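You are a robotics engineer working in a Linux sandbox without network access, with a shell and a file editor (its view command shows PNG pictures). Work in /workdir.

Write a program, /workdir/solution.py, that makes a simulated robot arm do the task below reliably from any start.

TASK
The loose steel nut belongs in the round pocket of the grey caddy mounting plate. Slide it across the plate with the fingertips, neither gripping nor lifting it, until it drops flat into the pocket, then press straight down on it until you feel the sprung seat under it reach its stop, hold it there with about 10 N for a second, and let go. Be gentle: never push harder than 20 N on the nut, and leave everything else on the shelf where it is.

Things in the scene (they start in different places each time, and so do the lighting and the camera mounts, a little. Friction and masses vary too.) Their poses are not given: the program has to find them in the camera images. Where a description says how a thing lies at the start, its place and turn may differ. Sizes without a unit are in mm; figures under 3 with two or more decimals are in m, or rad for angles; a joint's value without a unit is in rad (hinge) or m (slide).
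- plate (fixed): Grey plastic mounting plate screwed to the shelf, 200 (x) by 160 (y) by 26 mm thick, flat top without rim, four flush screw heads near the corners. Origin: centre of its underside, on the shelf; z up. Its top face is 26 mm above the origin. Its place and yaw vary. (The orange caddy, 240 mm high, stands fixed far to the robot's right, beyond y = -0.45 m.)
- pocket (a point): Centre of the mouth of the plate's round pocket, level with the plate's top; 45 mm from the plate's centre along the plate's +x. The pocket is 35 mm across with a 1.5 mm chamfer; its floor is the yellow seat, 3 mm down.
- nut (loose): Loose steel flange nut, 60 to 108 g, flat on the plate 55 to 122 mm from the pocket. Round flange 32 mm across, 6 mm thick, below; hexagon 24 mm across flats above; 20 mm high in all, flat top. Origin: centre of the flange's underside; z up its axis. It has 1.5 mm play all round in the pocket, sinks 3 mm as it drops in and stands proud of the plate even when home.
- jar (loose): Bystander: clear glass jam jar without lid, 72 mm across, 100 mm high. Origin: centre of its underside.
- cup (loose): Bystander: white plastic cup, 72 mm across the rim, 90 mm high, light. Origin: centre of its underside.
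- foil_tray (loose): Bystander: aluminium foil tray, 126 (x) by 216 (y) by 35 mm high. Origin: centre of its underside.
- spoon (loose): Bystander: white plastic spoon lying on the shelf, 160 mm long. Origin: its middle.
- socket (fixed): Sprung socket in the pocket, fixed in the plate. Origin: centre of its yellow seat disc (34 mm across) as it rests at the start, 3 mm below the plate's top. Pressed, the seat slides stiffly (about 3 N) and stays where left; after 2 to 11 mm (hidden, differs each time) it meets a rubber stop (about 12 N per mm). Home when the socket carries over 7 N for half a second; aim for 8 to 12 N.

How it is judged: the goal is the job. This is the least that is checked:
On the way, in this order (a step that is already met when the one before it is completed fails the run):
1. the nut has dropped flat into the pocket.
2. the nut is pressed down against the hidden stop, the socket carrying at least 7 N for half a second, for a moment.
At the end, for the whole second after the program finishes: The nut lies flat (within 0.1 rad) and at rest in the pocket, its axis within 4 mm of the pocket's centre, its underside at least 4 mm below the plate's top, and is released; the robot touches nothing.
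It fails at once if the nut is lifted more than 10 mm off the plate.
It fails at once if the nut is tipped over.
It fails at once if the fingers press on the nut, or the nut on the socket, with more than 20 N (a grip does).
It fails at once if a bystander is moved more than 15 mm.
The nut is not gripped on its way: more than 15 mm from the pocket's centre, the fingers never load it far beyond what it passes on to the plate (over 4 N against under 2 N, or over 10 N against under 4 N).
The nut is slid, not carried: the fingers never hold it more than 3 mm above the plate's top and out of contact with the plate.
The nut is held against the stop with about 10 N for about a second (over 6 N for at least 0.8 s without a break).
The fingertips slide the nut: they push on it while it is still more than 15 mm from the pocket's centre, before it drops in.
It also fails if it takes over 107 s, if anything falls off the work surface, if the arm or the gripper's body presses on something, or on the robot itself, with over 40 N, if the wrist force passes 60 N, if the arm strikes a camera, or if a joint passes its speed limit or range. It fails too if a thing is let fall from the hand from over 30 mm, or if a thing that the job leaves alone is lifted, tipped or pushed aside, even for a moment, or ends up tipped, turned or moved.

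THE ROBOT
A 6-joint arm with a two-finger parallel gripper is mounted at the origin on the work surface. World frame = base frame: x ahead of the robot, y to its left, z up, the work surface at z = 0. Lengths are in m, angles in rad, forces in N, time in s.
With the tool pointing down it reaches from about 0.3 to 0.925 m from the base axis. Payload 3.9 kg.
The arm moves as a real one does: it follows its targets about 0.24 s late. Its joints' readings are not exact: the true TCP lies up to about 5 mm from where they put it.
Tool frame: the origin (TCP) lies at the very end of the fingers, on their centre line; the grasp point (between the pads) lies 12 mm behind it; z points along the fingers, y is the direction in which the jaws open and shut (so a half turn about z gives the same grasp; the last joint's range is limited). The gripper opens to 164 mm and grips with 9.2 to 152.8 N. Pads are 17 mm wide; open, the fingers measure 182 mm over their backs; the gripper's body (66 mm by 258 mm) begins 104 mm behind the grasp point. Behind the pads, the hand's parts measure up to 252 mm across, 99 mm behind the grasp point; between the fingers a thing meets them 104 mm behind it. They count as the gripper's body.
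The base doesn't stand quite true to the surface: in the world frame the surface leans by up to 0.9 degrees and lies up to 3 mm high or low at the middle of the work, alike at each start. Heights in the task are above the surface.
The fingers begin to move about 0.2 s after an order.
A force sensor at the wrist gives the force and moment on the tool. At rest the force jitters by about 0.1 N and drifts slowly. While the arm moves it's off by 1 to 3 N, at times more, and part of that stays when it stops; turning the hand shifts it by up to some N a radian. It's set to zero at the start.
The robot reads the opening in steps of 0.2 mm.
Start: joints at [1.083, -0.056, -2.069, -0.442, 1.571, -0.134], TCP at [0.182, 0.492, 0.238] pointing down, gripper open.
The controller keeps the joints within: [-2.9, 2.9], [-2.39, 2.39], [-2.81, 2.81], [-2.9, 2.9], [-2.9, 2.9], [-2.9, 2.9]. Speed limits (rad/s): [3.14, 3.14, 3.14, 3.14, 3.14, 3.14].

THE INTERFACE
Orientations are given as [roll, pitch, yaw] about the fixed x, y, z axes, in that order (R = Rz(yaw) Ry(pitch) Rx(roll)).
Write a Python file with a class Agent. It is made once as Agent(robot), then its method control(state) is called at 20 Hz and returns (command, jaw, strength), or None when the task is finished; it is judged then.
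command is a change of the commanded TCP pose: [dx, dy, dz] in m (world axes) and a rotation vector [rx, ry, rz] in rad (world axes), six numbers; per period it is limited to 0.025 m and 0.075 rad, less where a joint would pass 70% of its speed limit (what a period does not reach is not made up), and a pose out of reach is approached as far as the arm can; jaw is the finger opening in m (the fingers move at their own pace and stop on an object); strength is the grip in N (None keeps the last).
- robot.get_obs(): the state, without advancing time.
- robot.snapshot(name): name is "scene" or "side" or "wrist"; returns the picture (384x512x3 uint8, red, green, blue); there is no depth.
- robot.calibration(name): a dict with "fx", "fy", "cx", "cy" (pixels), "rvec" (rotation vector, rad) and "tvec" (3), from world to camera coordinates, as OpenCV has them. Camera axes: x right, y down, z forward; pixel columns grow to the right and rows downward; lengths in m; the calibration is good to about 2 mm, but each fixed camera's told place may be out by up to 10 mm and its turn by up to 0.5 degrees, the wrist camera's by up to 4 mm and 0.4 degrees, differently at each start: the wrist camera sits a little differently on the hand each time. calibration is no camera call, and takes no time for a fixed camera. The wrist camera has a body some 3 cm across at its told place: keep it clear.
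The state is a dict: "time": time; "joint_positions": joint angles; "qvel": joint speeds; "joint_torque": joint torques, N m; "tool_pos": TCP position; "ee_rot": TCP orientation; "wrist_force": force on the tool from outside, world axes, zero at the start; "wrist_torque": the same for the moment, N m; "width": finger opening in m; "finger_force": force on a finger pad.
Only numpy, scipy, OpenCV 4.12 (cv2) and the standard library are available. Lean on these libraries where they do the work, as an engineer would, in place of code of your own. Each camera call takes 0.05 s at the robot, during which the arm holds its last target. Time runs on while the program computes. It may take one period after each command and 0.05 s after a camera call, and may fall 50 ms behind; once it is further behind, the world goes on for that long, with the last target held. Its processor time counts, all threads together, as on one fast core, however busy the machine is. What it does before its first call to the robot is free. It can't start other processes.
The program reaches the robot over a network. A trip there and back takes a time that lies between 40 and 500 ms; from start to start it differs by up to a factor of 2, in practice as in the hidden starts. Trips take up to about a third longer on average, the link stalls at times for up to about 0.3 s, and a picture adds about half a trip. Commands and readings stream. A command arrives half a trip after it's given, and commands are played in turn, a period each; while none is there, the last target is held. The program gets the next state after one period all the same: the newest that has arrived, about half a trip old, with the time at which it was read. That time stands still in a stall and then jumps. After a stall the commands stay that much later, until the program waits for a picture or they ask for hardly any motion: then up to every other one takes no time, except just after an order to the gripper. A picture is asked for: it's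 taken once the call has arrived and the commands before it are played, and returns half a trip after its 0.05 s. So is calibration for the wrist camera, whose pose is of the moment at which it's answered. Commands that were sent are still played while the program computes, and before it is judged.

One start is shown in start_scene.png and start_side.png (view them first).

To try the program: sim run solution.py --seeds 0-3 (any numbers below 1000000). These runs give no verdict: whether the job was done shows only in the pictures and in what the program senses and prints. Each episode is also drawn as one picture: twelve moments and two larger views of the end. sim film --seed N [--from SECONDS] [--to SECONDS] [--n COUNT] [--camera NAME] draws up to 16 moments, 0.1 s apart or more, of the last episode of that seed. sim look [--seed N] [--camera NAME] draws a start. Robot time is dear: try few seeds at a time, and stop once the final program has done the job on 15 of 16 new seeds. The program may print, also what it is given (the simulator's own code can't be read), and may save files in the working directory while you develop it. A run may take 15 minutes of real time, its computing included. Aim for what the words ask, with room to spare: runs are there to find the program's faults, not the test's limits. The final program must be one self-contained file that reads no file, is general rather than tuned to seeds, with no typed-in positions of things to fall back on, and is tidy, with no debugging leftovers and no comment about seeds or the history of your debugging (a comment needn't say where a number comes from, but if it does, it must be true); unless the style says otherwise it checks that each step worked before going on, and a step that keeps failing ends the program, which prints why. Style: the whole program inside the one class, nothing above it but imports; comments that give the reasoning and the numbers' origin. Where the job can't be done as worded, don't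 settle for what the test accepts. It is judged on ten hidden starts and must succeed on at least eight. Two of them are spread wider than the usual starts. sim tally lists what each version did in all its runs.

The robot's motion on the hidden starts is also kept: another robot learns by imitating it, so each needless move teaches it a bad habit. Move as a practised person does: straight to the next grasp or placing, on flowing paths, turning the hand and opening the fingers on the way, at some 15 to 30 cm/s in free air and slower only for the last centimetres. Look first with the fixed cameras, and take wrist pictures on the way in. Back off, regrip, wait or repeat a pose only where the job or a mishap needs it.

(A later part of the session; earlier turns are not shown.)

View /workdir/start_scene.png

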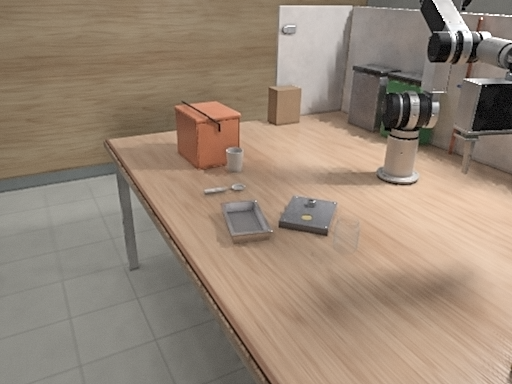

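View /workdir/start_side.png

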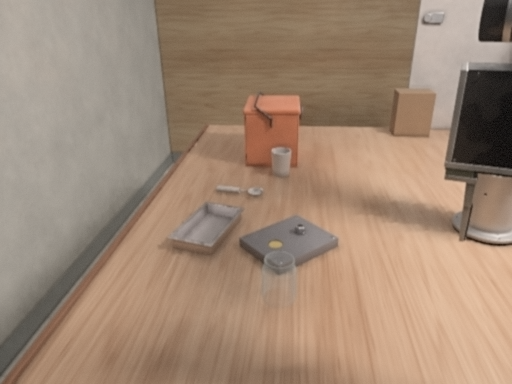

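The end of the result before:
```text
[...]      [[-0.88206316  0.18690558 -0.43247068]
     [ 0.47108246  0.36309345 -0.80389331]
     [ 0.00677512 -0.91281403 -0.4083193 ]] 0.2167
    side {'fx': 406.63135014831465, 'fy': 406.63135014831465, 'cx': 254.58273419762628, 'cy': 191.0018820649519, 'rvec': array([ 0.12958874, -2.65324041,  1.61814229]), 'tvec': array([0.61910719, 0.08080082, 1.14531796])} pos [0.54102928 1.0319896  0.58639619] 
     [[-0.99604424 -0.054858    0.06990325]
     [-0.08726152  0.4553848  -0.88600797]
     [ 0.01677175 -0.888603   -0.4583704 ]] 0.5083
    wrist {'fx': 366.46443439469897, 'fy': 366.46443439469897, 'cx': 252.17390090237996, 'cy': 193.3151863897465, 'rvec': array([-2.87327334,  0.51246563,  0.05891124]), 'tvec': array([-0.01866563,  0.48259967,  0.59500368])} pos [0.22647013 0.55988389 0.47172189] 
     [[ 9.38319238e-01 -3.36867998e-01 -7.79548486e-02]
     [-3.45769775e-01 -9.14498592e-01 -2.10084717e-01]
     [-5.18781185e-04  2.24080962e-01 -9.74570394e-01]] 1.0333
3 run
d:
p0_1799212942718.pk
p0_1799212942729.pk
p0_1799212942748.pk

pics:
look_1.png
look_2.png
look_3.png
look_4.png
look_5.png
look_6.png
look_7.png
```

```bash
cd /workdir; cat > u.py <<'E'
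import numpy as np, cv2, pickle, glob
def KRt(c):
    return np.array([[c['fx'],0,c['cx']],[0,c['fy'],c['cy']],[0,0,1]]), cv2.Rodrigues(np.array(c['rvec'],float))[0], np.array(c['tvec'],float).ravel()
def top(c,im,z,x0=.3,y0=-.3,res=.001,n=600):
    K,R,t=KRt(c)
    H=K@np.c_[R[:,0]*res,R[:,1]*res,R@[x0,y0,z]+t]
    return cv2.warpPerspective(im,H,(n,n),flags=cv2.INTER_CUBIC|cv2.WARP_INVERSE_MAP)
E
python3 -c "
from u import *
F=sorted(glob.glob('d/p0*'))
rows=[]
for n in ('scene','side'):
  rows.append(np.hstack([top(*pickle.load(open(f,'rb'))[n],.026) for f in F]))
cv2.imwrite('m.png',np.vstack(rows)[...,::-1])
W=[pickle.load(open(f,'rb'))['wrist'][1] for f in F]
cv2.imwrite('m2.png',np.vstack([cv2.resize(np.hstack([w[205:275,30:130],w[205:275,320:420]]),None,fx=6,fy=6,interpolation=cv2.INTER_CUBIC) for w in W])[...,::-1])
"
```

View /workdir/m.png

View /workdir/m2.png

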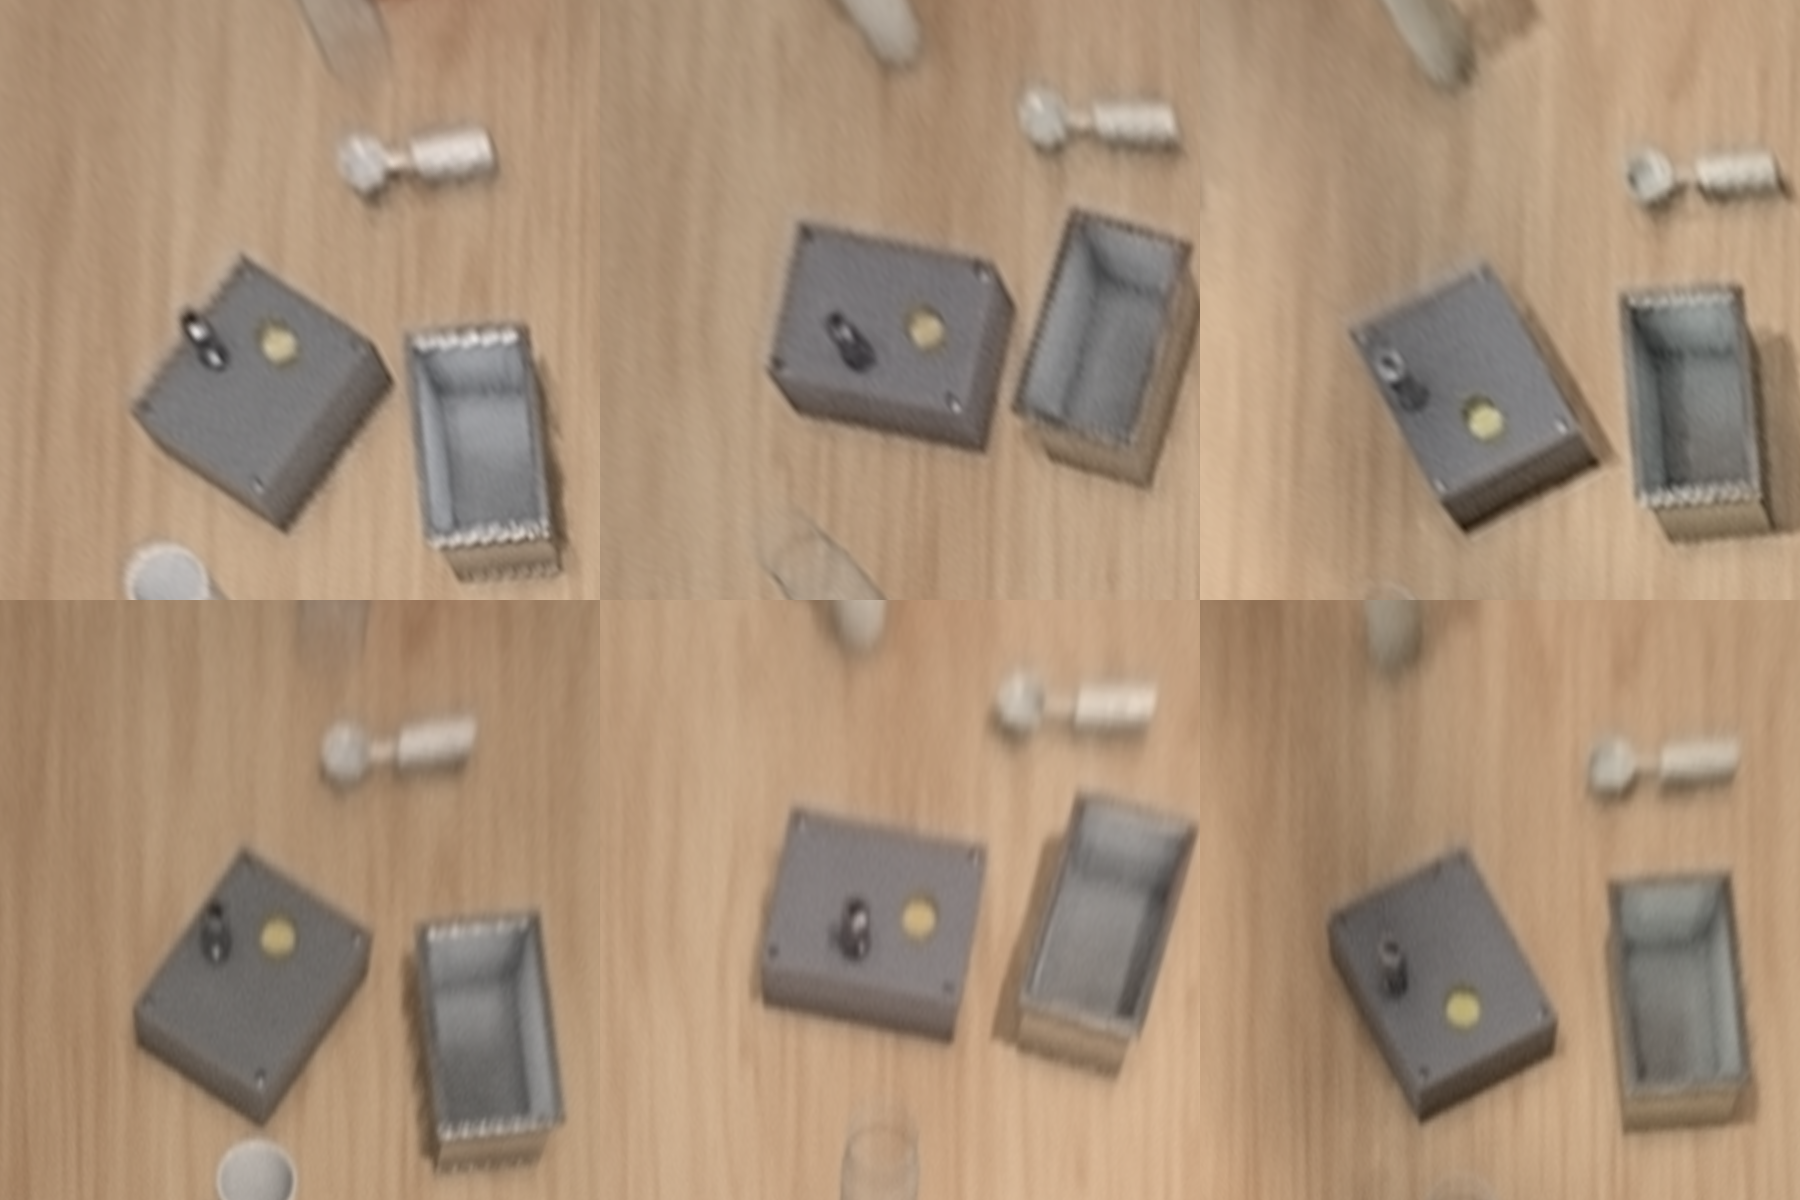

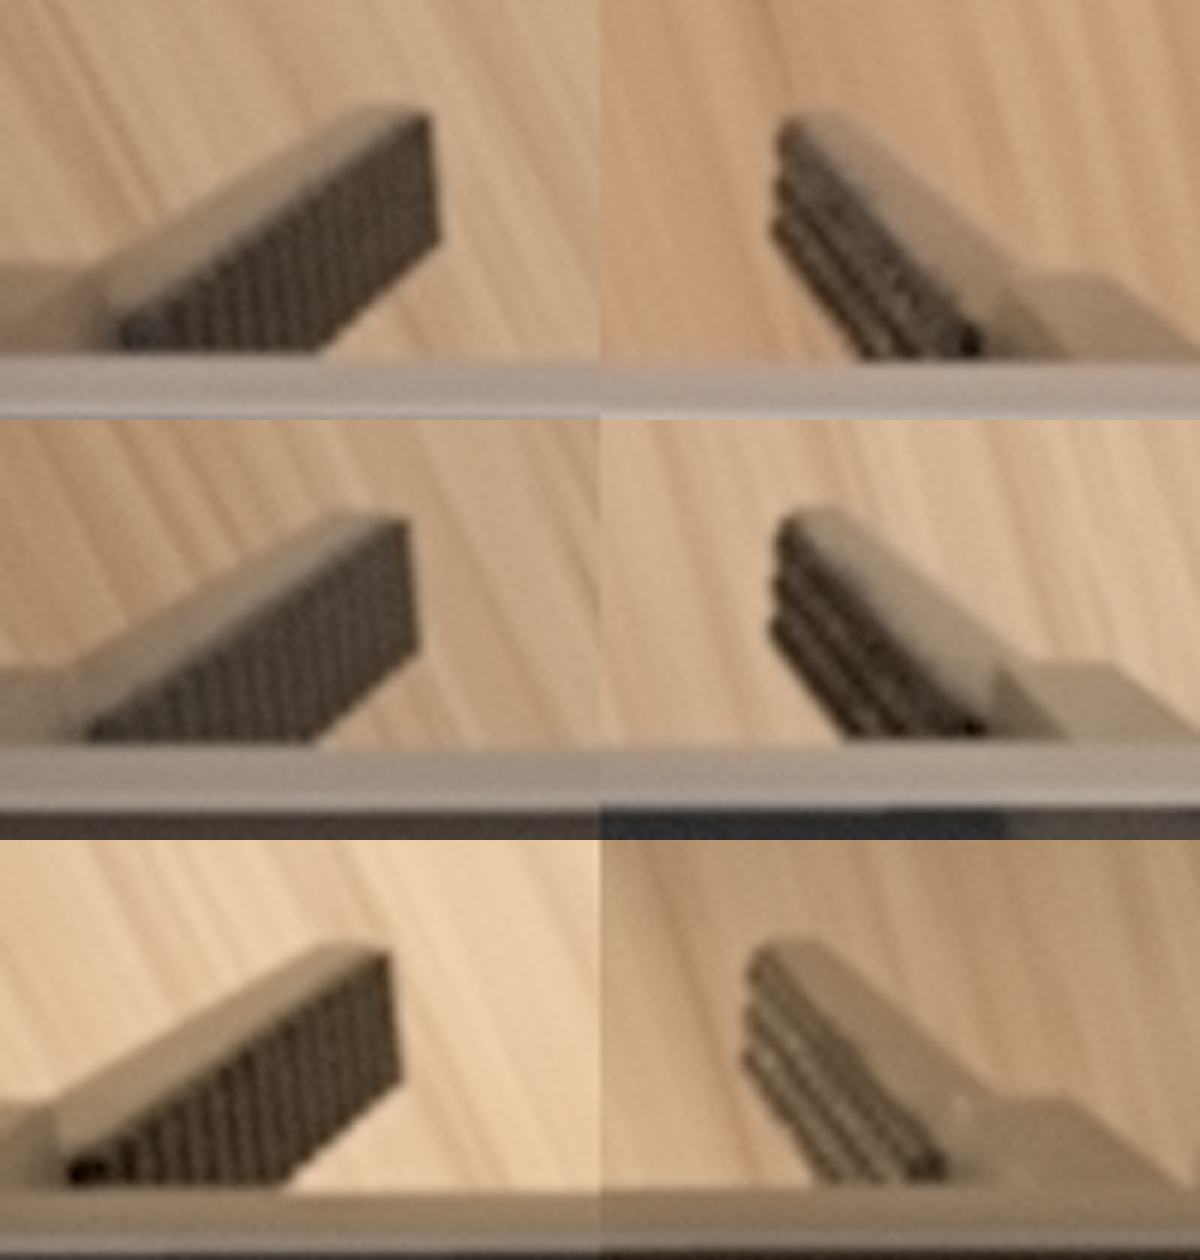

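```bash
cd /workdir; cat > p1.py <<'E'
import numpy as np, cv2, pickle, time
from scipy.spatial.transform import Rotation as Ro
class Agent:
    def __init__(s, robot):
        s.r=robot; s.st=robot.get_obs(); s.p=np.array(s.st['tool_pos']); s.R=Ro.from_euler('xyz',s.st['ee_rot'])
        s.jaw=.164; s.log=[]; s.pics=[]; s.g=s.run()
    def control(s,st):
        s.st=st
        try: p,R=next(s.g)
        except StopIteration:
            pickle.dump((s.log,s.pics),open('d/p1.pk','wb')); return None
        c=np.r_[p-s.p,(R*s.R.inv()).as_rotvec()]; s.p,s.R=p.copy(),R
        s.log.append((st,p.copy()))
        return c,s.jaw,10.
    def move(s,p,yaw,T):
        p0,R0=s.p.copy(),s.R; rv=(Ro.from_euler('xyz',[np.pi,0,yaw])*R0.inv()).as_rotvec(); n=int(T*20)
        for i in range(1,n+1):
            u=i/n; u=u**3*(10-15*u+6*u*u)
            yield p0+u*(np.array(p)-p0),Ro.from_rotvec(u*rv)*R0
    def wait(s,T):
        for i in range(int(T*20)): yield s.p,s.R
    def pic(s):
        im=s.r.snapshot('wrist'); o=s.r.get_obs(); c=s.r.calibration('wrist'); s.pics.append((c,im,o))
    def run(s):
        yaw=-0.33; d=np.array([np.cos(yaw),np.sin(yaw),0]); n=np.array([.555,.04,0]); Z=np.array([0,0,1.])
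        s.pic()
        yield from s.move(n-.03*d+.15*Z,yaw,2.5); yield from s.wait(.5); s.pic()
        s.jaw=.016
        yield from s.move(n-.035*d+.09*Z,yaw,1); yield from s.wait(1.5); s.pic()
        yield from s.move(n-.04*d+.04*Z,yaw,1); yield from s.wait(1); s.pic()
        yield from s.wait(.5)
        f0=s.st['wrist_force'][2]
        while s.st['wrist_force'][2]-f0<3 and s.p[2]>.015:
            yield s.p-Z*(.0001 if s.p[2]>.034 else .00005),s.R
        yield from s.wait(1.5); s.pic()
        for i in range(60): yield s.p+Z*.00005,s.R
        yield from s.wait(1); s.pic()
        yield from s.move(s.p+.04*d,yaw,1.5); yield from s.wait(1); s.pic()
        yield from s.move(s.p+.01*d,yaw,1); yield from s.wait(1); s.pic()
E
sim run p1.py --seeds 3; python3 -c "
from u import *
L,P=pickle.load(open('d/p1.pk','rb'))
I=[p[1] for p in P][:8]
cv2.imwrite('m.png',np.vstack([np.hstack(I[1:4]),np.hstack([I[4],I[6],I[7]])])[...,::-1])
import matplotlib; matplotlib.use('Agg'); import matplotlib.pyplot as plt
t=np.array([l[0]['time'] for l in L]); f,a=plt.subplots(4,figsize=(16,12))
X=np.array([l[0]['tool_pos'] for l in L]); C=np.array([l[1] for l in L])
a[0].plot(t,[l[0]['wrist_force'] for l in L]);a[1].plot(t,X[:,2],t,C[:,2]);a[1].set_ylim(.02,.045);a[2].plot(t,(X-C)*1e3);a[2].set_ylim(-2,2);a[3].plot(t,[l[0]['width'] for l in L])
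[x.grid() for x in a];plt.savefig('m2.png')
"
```

View /workdir/m.png

View /workdir/m2.png

```text
seed 3: ran (34.07 s)
  peaks (forces smoothed over 0.04 s; joint_speed as a share of its limit): {'wrist_N': 18.01, 'joint_speed': 0.28}
seed 3 drawn, picture: /workdir/pics/film_4_3.png
1 run
Traceback (most recent call last):
  File "<string>", line 6, in <module>
    import matplotlib; matplotlib.use('Agg'); import matplotlib.pyplot as plt
    ^^^^^^^^^^^^^^^^^
ModuleNotFoundError: No module named 'matplotlib'
```

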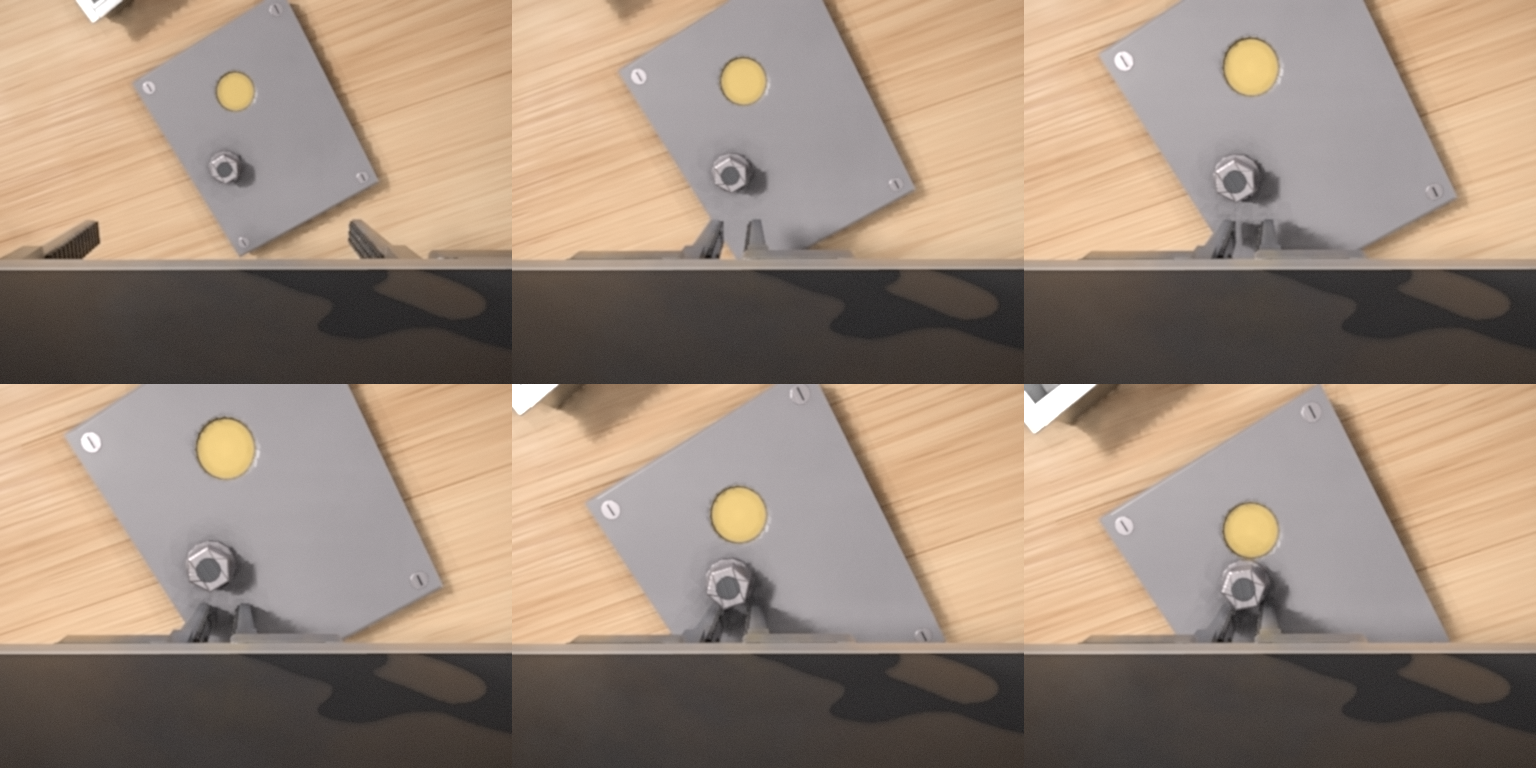

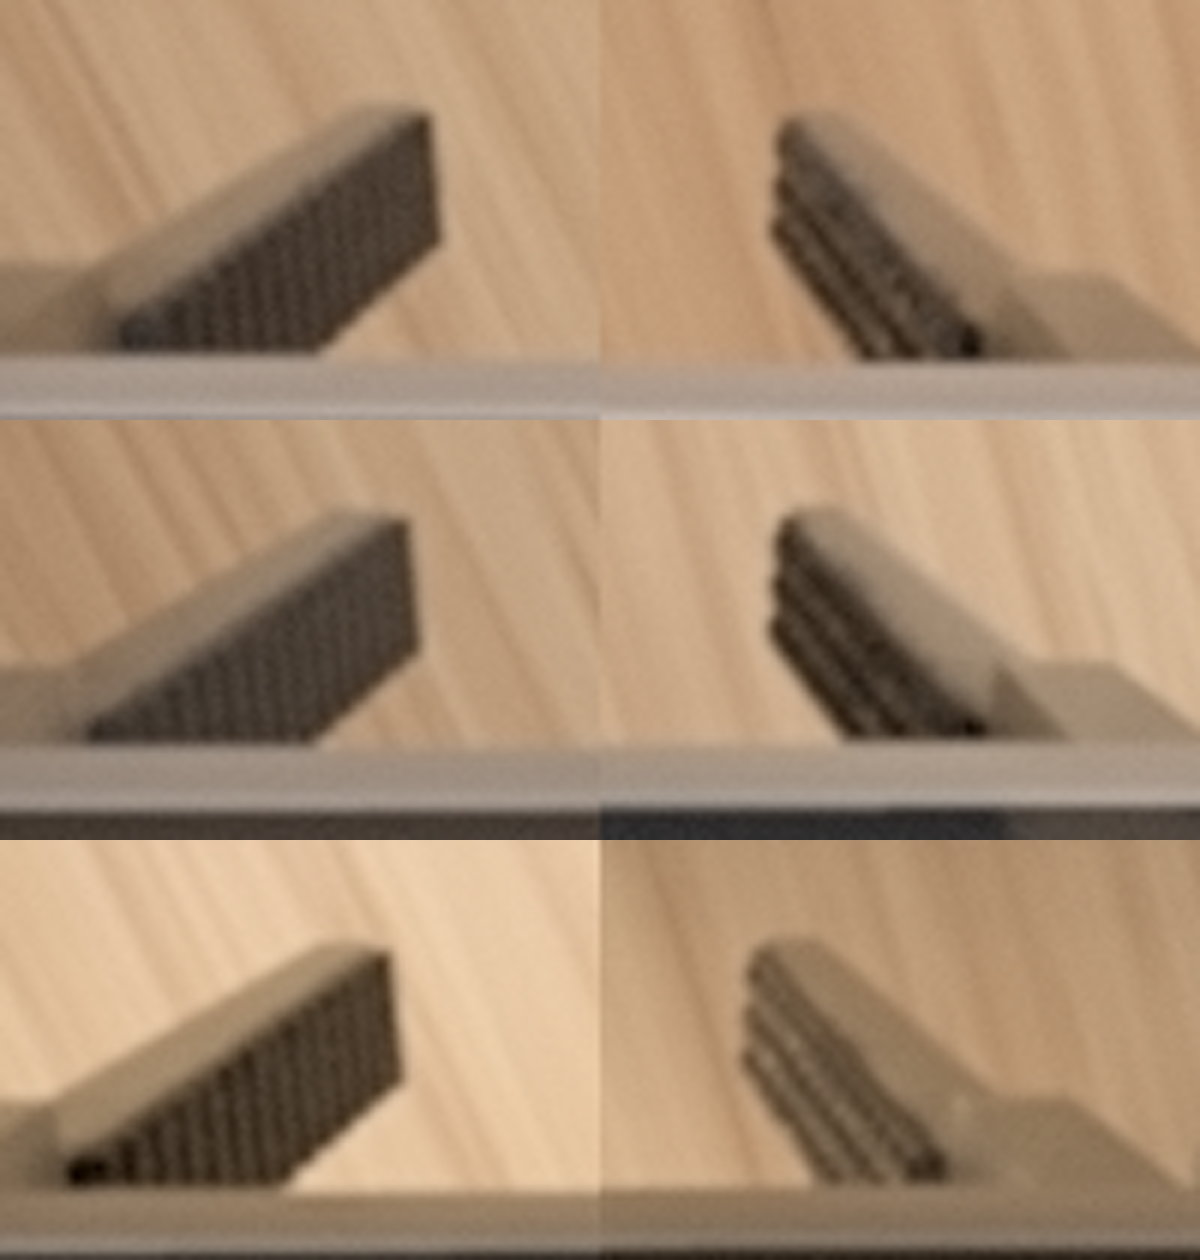

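```bash
cd /workdir; cat >> u.py <<'E'
def plot(panels,fn,W=1600,H=260):
    out=[]
    for t,Y,lim,name in panels:
        t=np.array(t);Y=np.array(Y).reshape(len(t),-1); im=np.full((H,W,3),255,np.uint8)
        lo,hi=lim or (Y.min()-1e-9,Y.max()+1e-9)
        fx=lambda x:50+(x-t[0])/(t[-1]-t[0])*(W-60); fy=lambda y:H-20-(np.clip(y,lo,hi)-lo)/(hi-lo)*(H-30)
        for x in range(int(t[0])+1,int(t[-1])+1):
            cv2.line(im,(int(fx(x)),0),(int(fx(x)),H-20),(225,)*3); cv2.putText(im,str(x),(int(fx(x))-5,H-5),0,.4,(0,0,0))
        for y in np.linspace(lo,hi,9):
            cv2.line(im,(50,int(fy(y))),(W,int(fy(y))),(225,)*3); cv2.putText(im,'%.4g'%y,(0,int(fy(y))+4),0,.4,(0,0,0))
        for k in range(Y.shape[1]):
            cv2.polylines(im,[np.c_[fx(t),fy(Y[:,k])].astype(np.int32)],False,[(0,0,220),(0,160,0),(220,0,0),(0,0,0)][k%4],1,cv2.LINE_AA)
        cv2.putText(im,name,(60,20),0,.6,(0,0,0)); out.append(im)
    cv2.imwrite(fn,np.vstack(out))
E
python3 -c "
from u import *
L,P=pickle.load(open('d/p1.pk','rb'))
t=np.array([l[0]['time'] for l in L])
X=np.array([l[0]['tool_pos'] for l in L]); C=np.array([l[1] for l in L]);F=np.array([l[0]['wrist_force'] for l in L])
plot([(t,F,(-4,20),'F'),(t,F,(-2,2),'F'),(t,np.c_[X[:,2],C[:,2]]*1e3,(20,44),'z'),(t,(X-C)*1e3,(-2,2),'err'),(t,[l[0]['width'] for l in L],None,'w')],'m2.png')
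k=F[:,2].argmax()
for i in range(k-25,k+75,2): print('%.2f %.3f %.3f'%(t[i],X[i,2]*1e3,C[i,2]*1e3),F[i].round(2))
print([p[2]['tool_pos'] for p in P])
cv2.imwrite('m.png',np.vstack([np.hstack([cv2.resize(P[i][1][140:270,160:290],None,fx=5,fy=5,interpolation=cv2.INTER_CUBIC) for i in r]) for r in ((1,2,3),(4,6,7))])[...,::-1])
"
```

View /workdir/m2.png

View /workdir/m.png

View /workdir/pics/film_4_3.png

```text
21.73 26.925 26.350 [-9.73 -0.89 14.85]
21.84 26.926 26.350 [-9.89 -0.82 14.7 ]
21.93 26.924 26.350 [-9.94 -0.84 14.86]
22.03 26.929 26.350 [-9.92 -0.73 14.95]
22.64 26.935 26.450 [-9.65 -0.87 14.71]
22.77 26.910 26.550 [-9.87 -0.87 14.75]
22.86 26.926 26.650 [-9.66 -0.84 14.74]
22.96 26.918 26.750 [-9.93 -0.81 14.93]
23.07 26.931 26.850 [-9.75 -0.76 14.92]
23.17 26.925 26.950 [-9.77 -0.64 14.73]
23.27 26.918 27.050 [-9.83 -0.79 14.76]
23.36 26.938 27.150 [-9.64 -0.76 14.81]
23.47 26.922 27.250 [-9.51 -0.69 15.1 ]
23.57 26.930 27.350 [-7.24 -0.67 13.2 ]
23.66 26.948 27.450 [-4.53 -0.94 10.2 ]
23.77 26.987 27.550 [-1.37 -0.94  6.52]
23.87 26.979 27.650 [ 1.02 -0.89  4.06]
23.96 27.010 27.750 [ 2.26 -0.53  2.54]
24.07 27.029 27.850 [ 1.65 -0.25  1.46]
24.15 27.031 27.950 [ 0.79 -0.24  0.75]
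24.26 27.087 28.050 [-0.05 -0.27 -0.2 ]
24.37 27.402 28.150 [-0.09 -0.1  -0.06]
24.45 27.636 28.250 [ 0.02 -0.46 -0.2 ]
24.57 27.901 28.350 [-0.07 -0.15 -0.1 ]
24.66 28.050 28.450 [-0.26 -0.11 -0.07]
24.76 28.179 28.550 [-0.21 -0.47 -0.13]
24.87 28.322 28.650 [-0.09 -0.08 -0.3 ]
24.97 28.438 28.750 [ 0.   -0.18 -0.35]
25.04 28.509 28.850 [-0.06  0.1  -0.22]
25.16 28.620 28.950 [-0.14 -0.21 -0.39]
25.27 28.749 29.050 [ 0.1  -0.17 -0.32]
25.37 28.837 29.150 [ 0.23 -0.16 -0.  ]
25.47 28.934 29.250 [ 0.13 -0.04 -0.24]
25.57 29.045 29.350 [-0.03 -0.06 -0.37]
25.62 29.115 29.350 [-0.15 -0.28 -0.1 ]
25.76 29.245 29.350 [-0.12 -0.07  0.06]
25.85 29.324 29.350 [-0.02 -0.37 -0.16]
25.95 29.415 29.350 [ 0.04 -0.04 -0.35]
26.06 29.470 29.350 [ 0.08 -0.51 -0.62]
26.16 29.478 29.350 [ 0.15 -0.22 -0.39]
26.26 29.500 29.350 [ 0.05 -0.09 -0.12]
26.35 29.510 29.350 [-0.09 -0.06 -0.39]
26.45 29.503 29.350 [ 0.02 -0.08 -0.36]
26.57 29.488 29.350 [ 0.07 -0.21 -0.38]
27.15 29.508 29.350 [-0.02 -0.23 -0.42]
27.27 29.504 29.350 [ 0.07 -0.3  -0.06]
27.38 29.515 29.350 [ 0.19 -0.08 -0.24]
27.48 29.509 29.350 [-0.13 -0.32 -0.28]
27.57 29.632 29.350 [-0.07 -0.35 -0.62]
27.68 29.873 29.350 [-0.28 -0.43 -0.43]
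[array([0.18183302, 0.49238281, 0.23839161]), array([0.52660915, 0.05005486, 0.15020184]), array([0.52197142, 0.05147994, 0.09015474]), array([0.51724629, 0.05310129, 0.04016555]), array([0.51731956, 0.05312409, 0.0269126 ]), array([0.51724595, 0.05311553, 0.02952832]), array([0.55508886, 0.04013474, 0.02952262]), array([0.56455225, 0.03689533, 0.02952374])]
```

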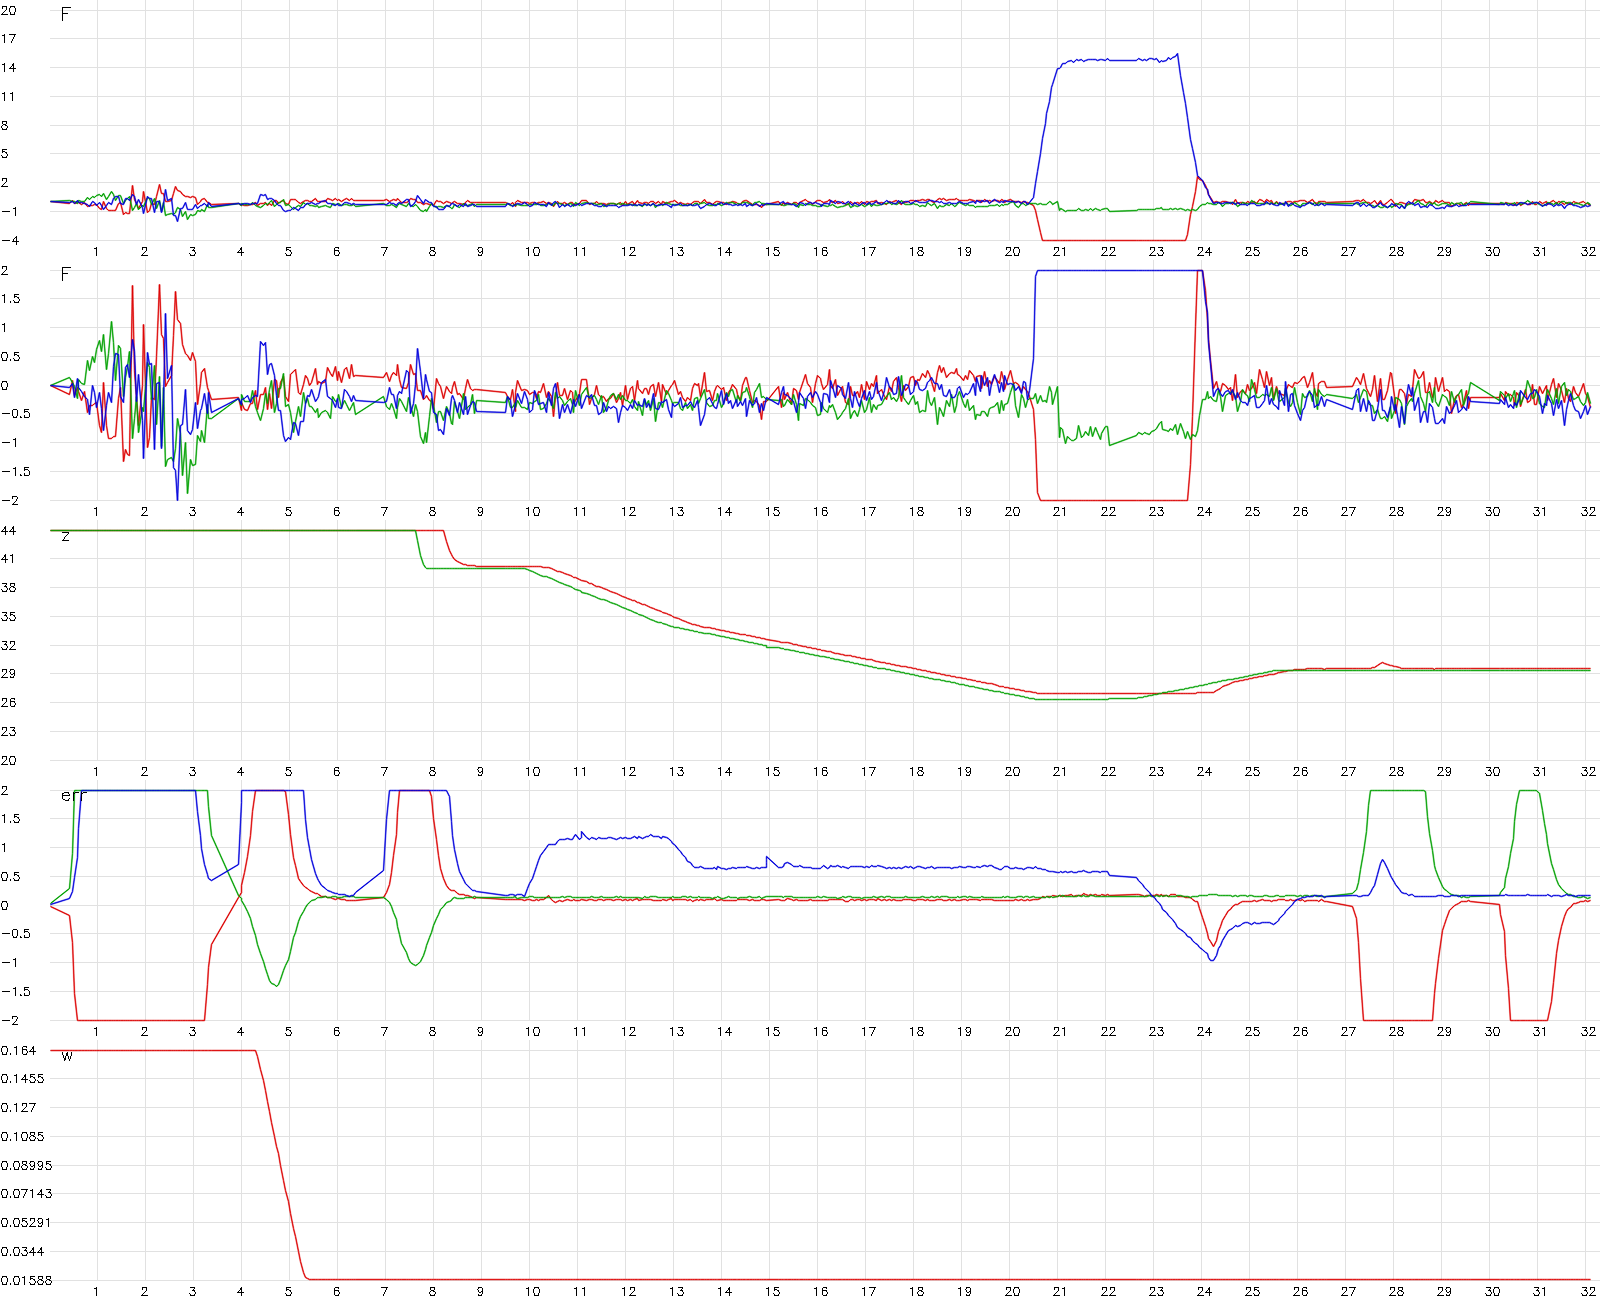

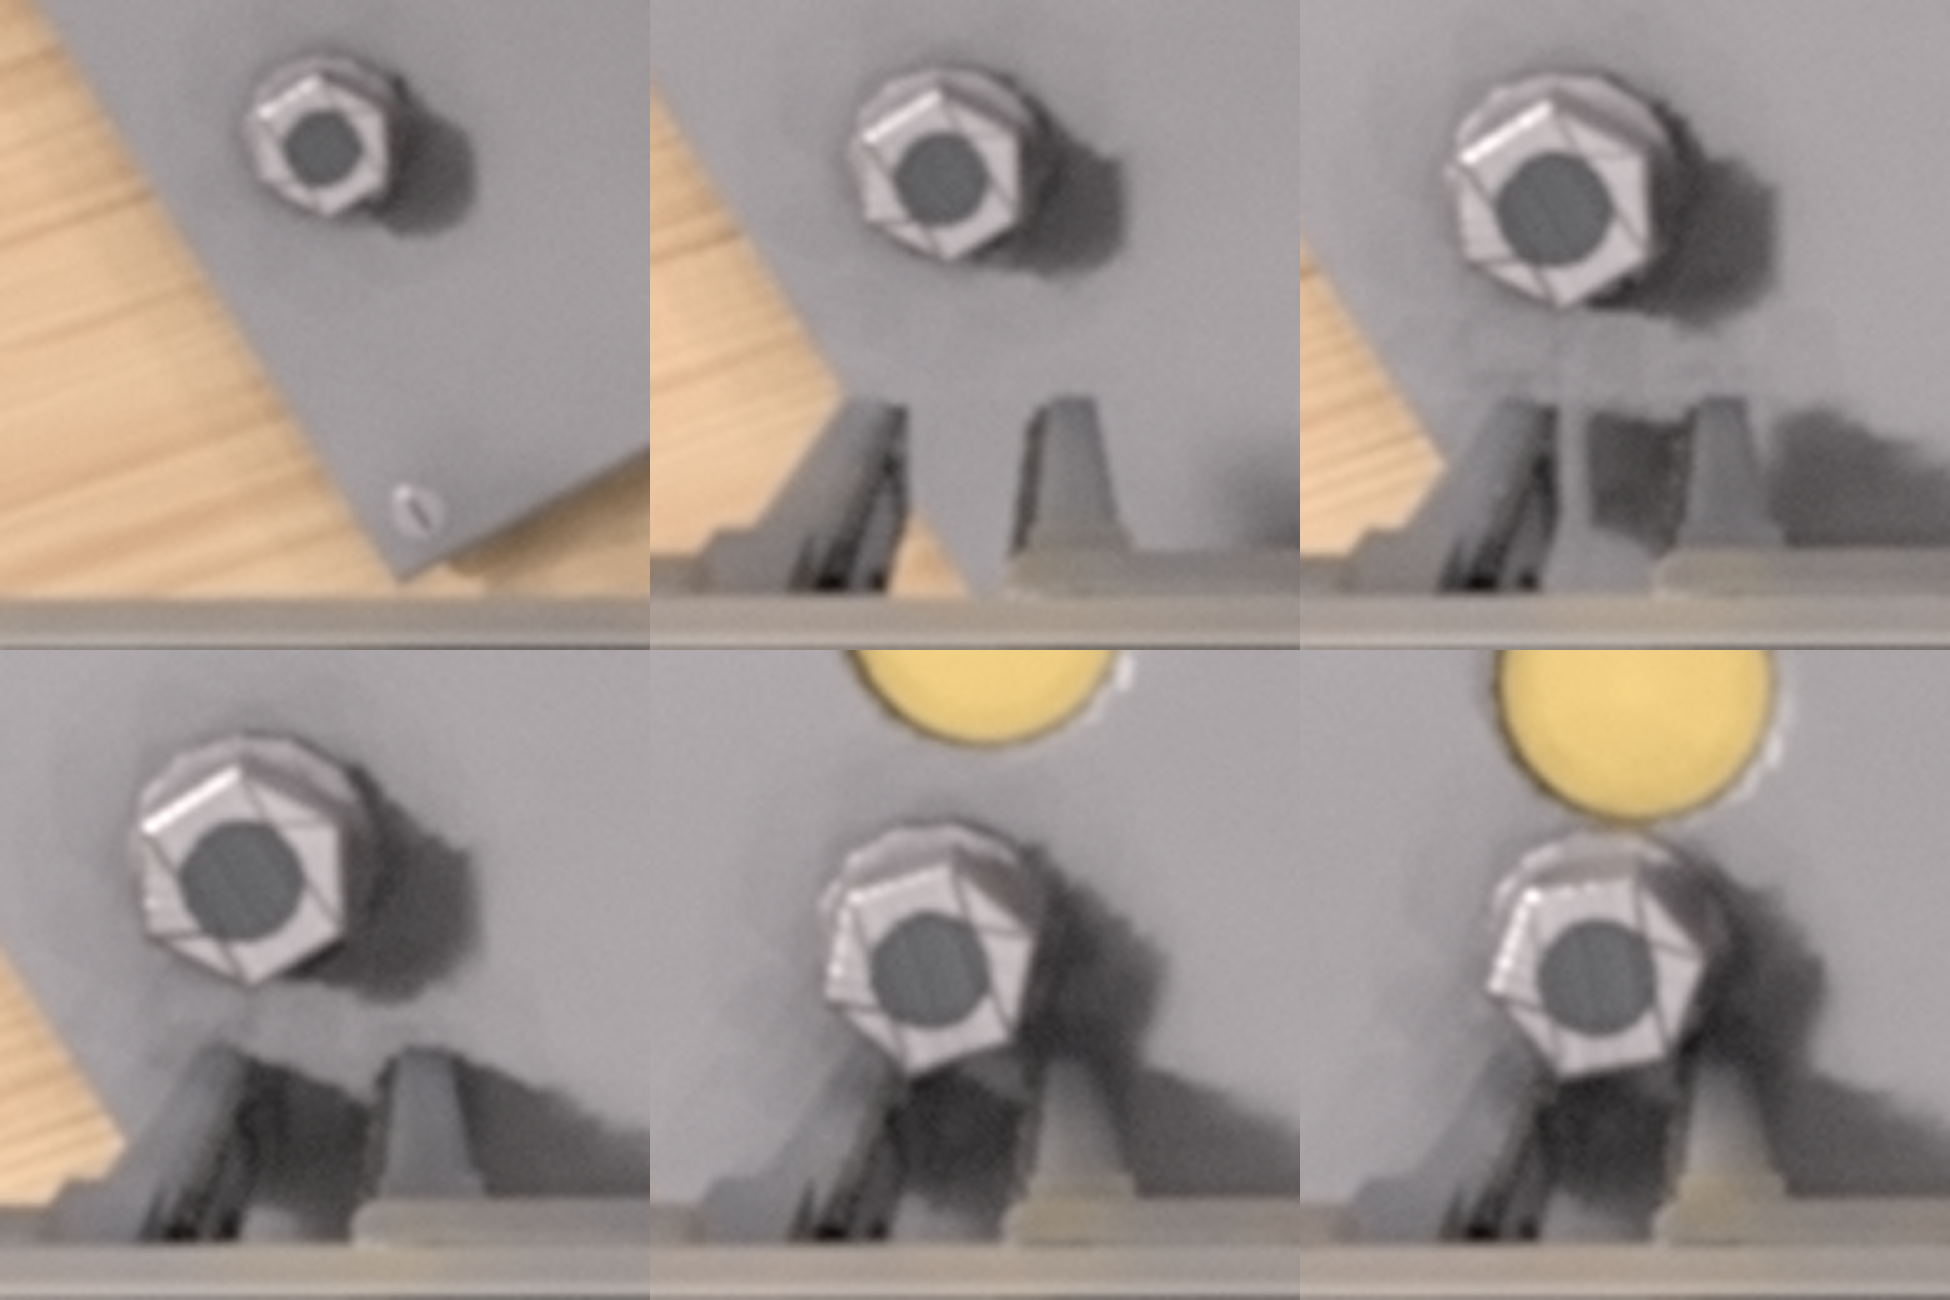

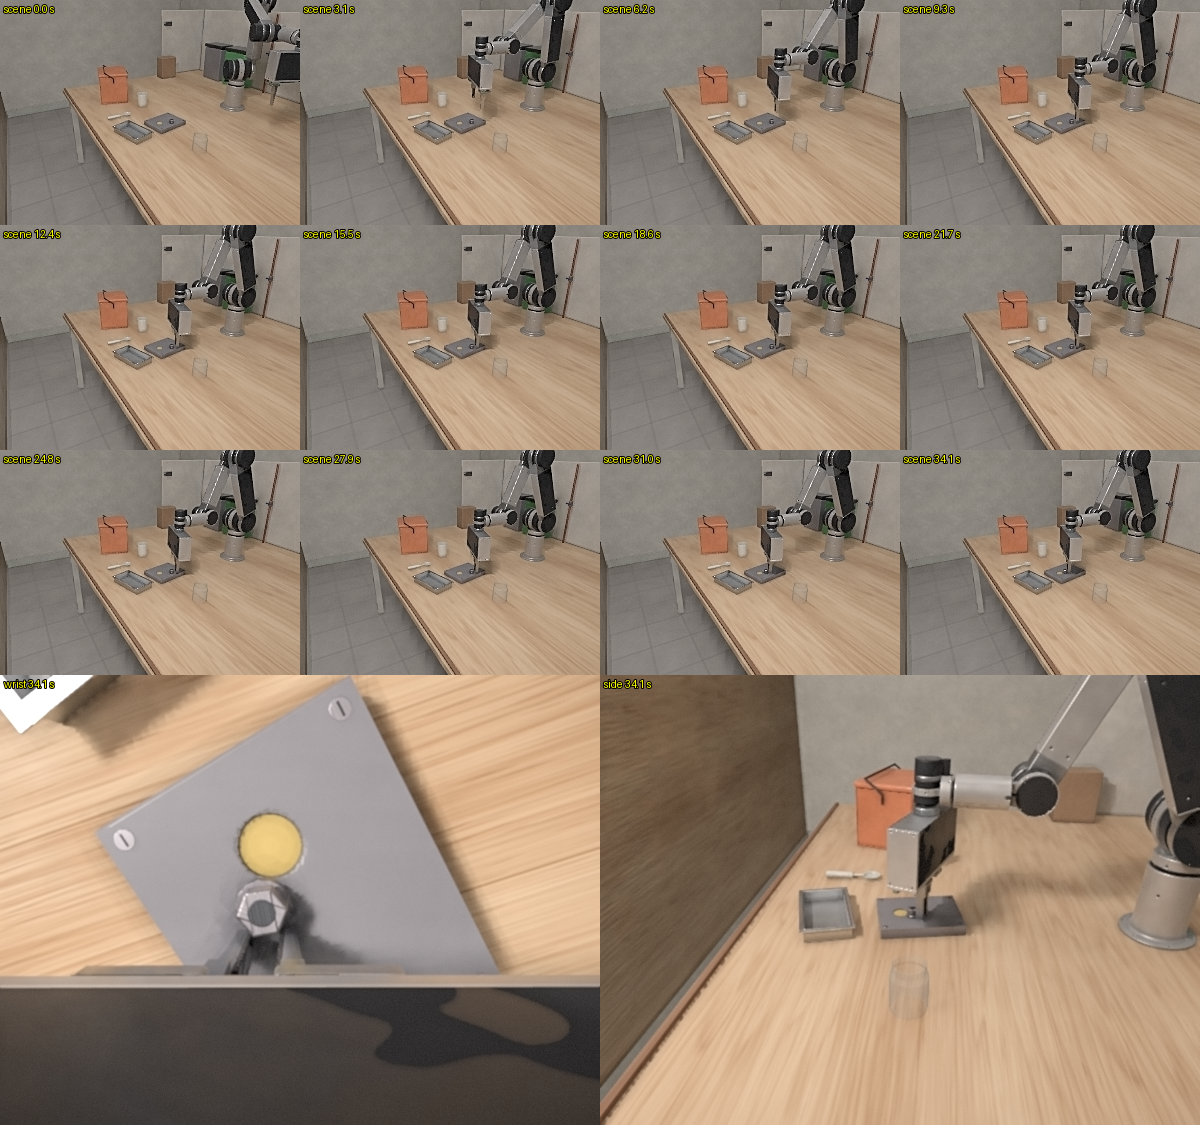

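```bash
cd /workdir; mkdir -p w; for s in $(seq 1 20); do f=$(sim look --seed $s --camera wrist | sed 's/picture: //'); cp $f w/wrist_$s.png; done
python3 -c "
from u import *
W=[cv2.imread(f'w/wrist_{s}.png') for s in range(1,21)]
T=[cv2.resize(np.hstack([w[208:268,55:115],w[208:268,332:392]]),None,fx=4,fy=4,interpolation=cv2.INTER_CUBIC) for w in W]
cv2.imwrite('m.png',np.vstack([np.hstack(T[i:i+4]) for i in range(0,20,4)]))"
```

View /workdir/m.png

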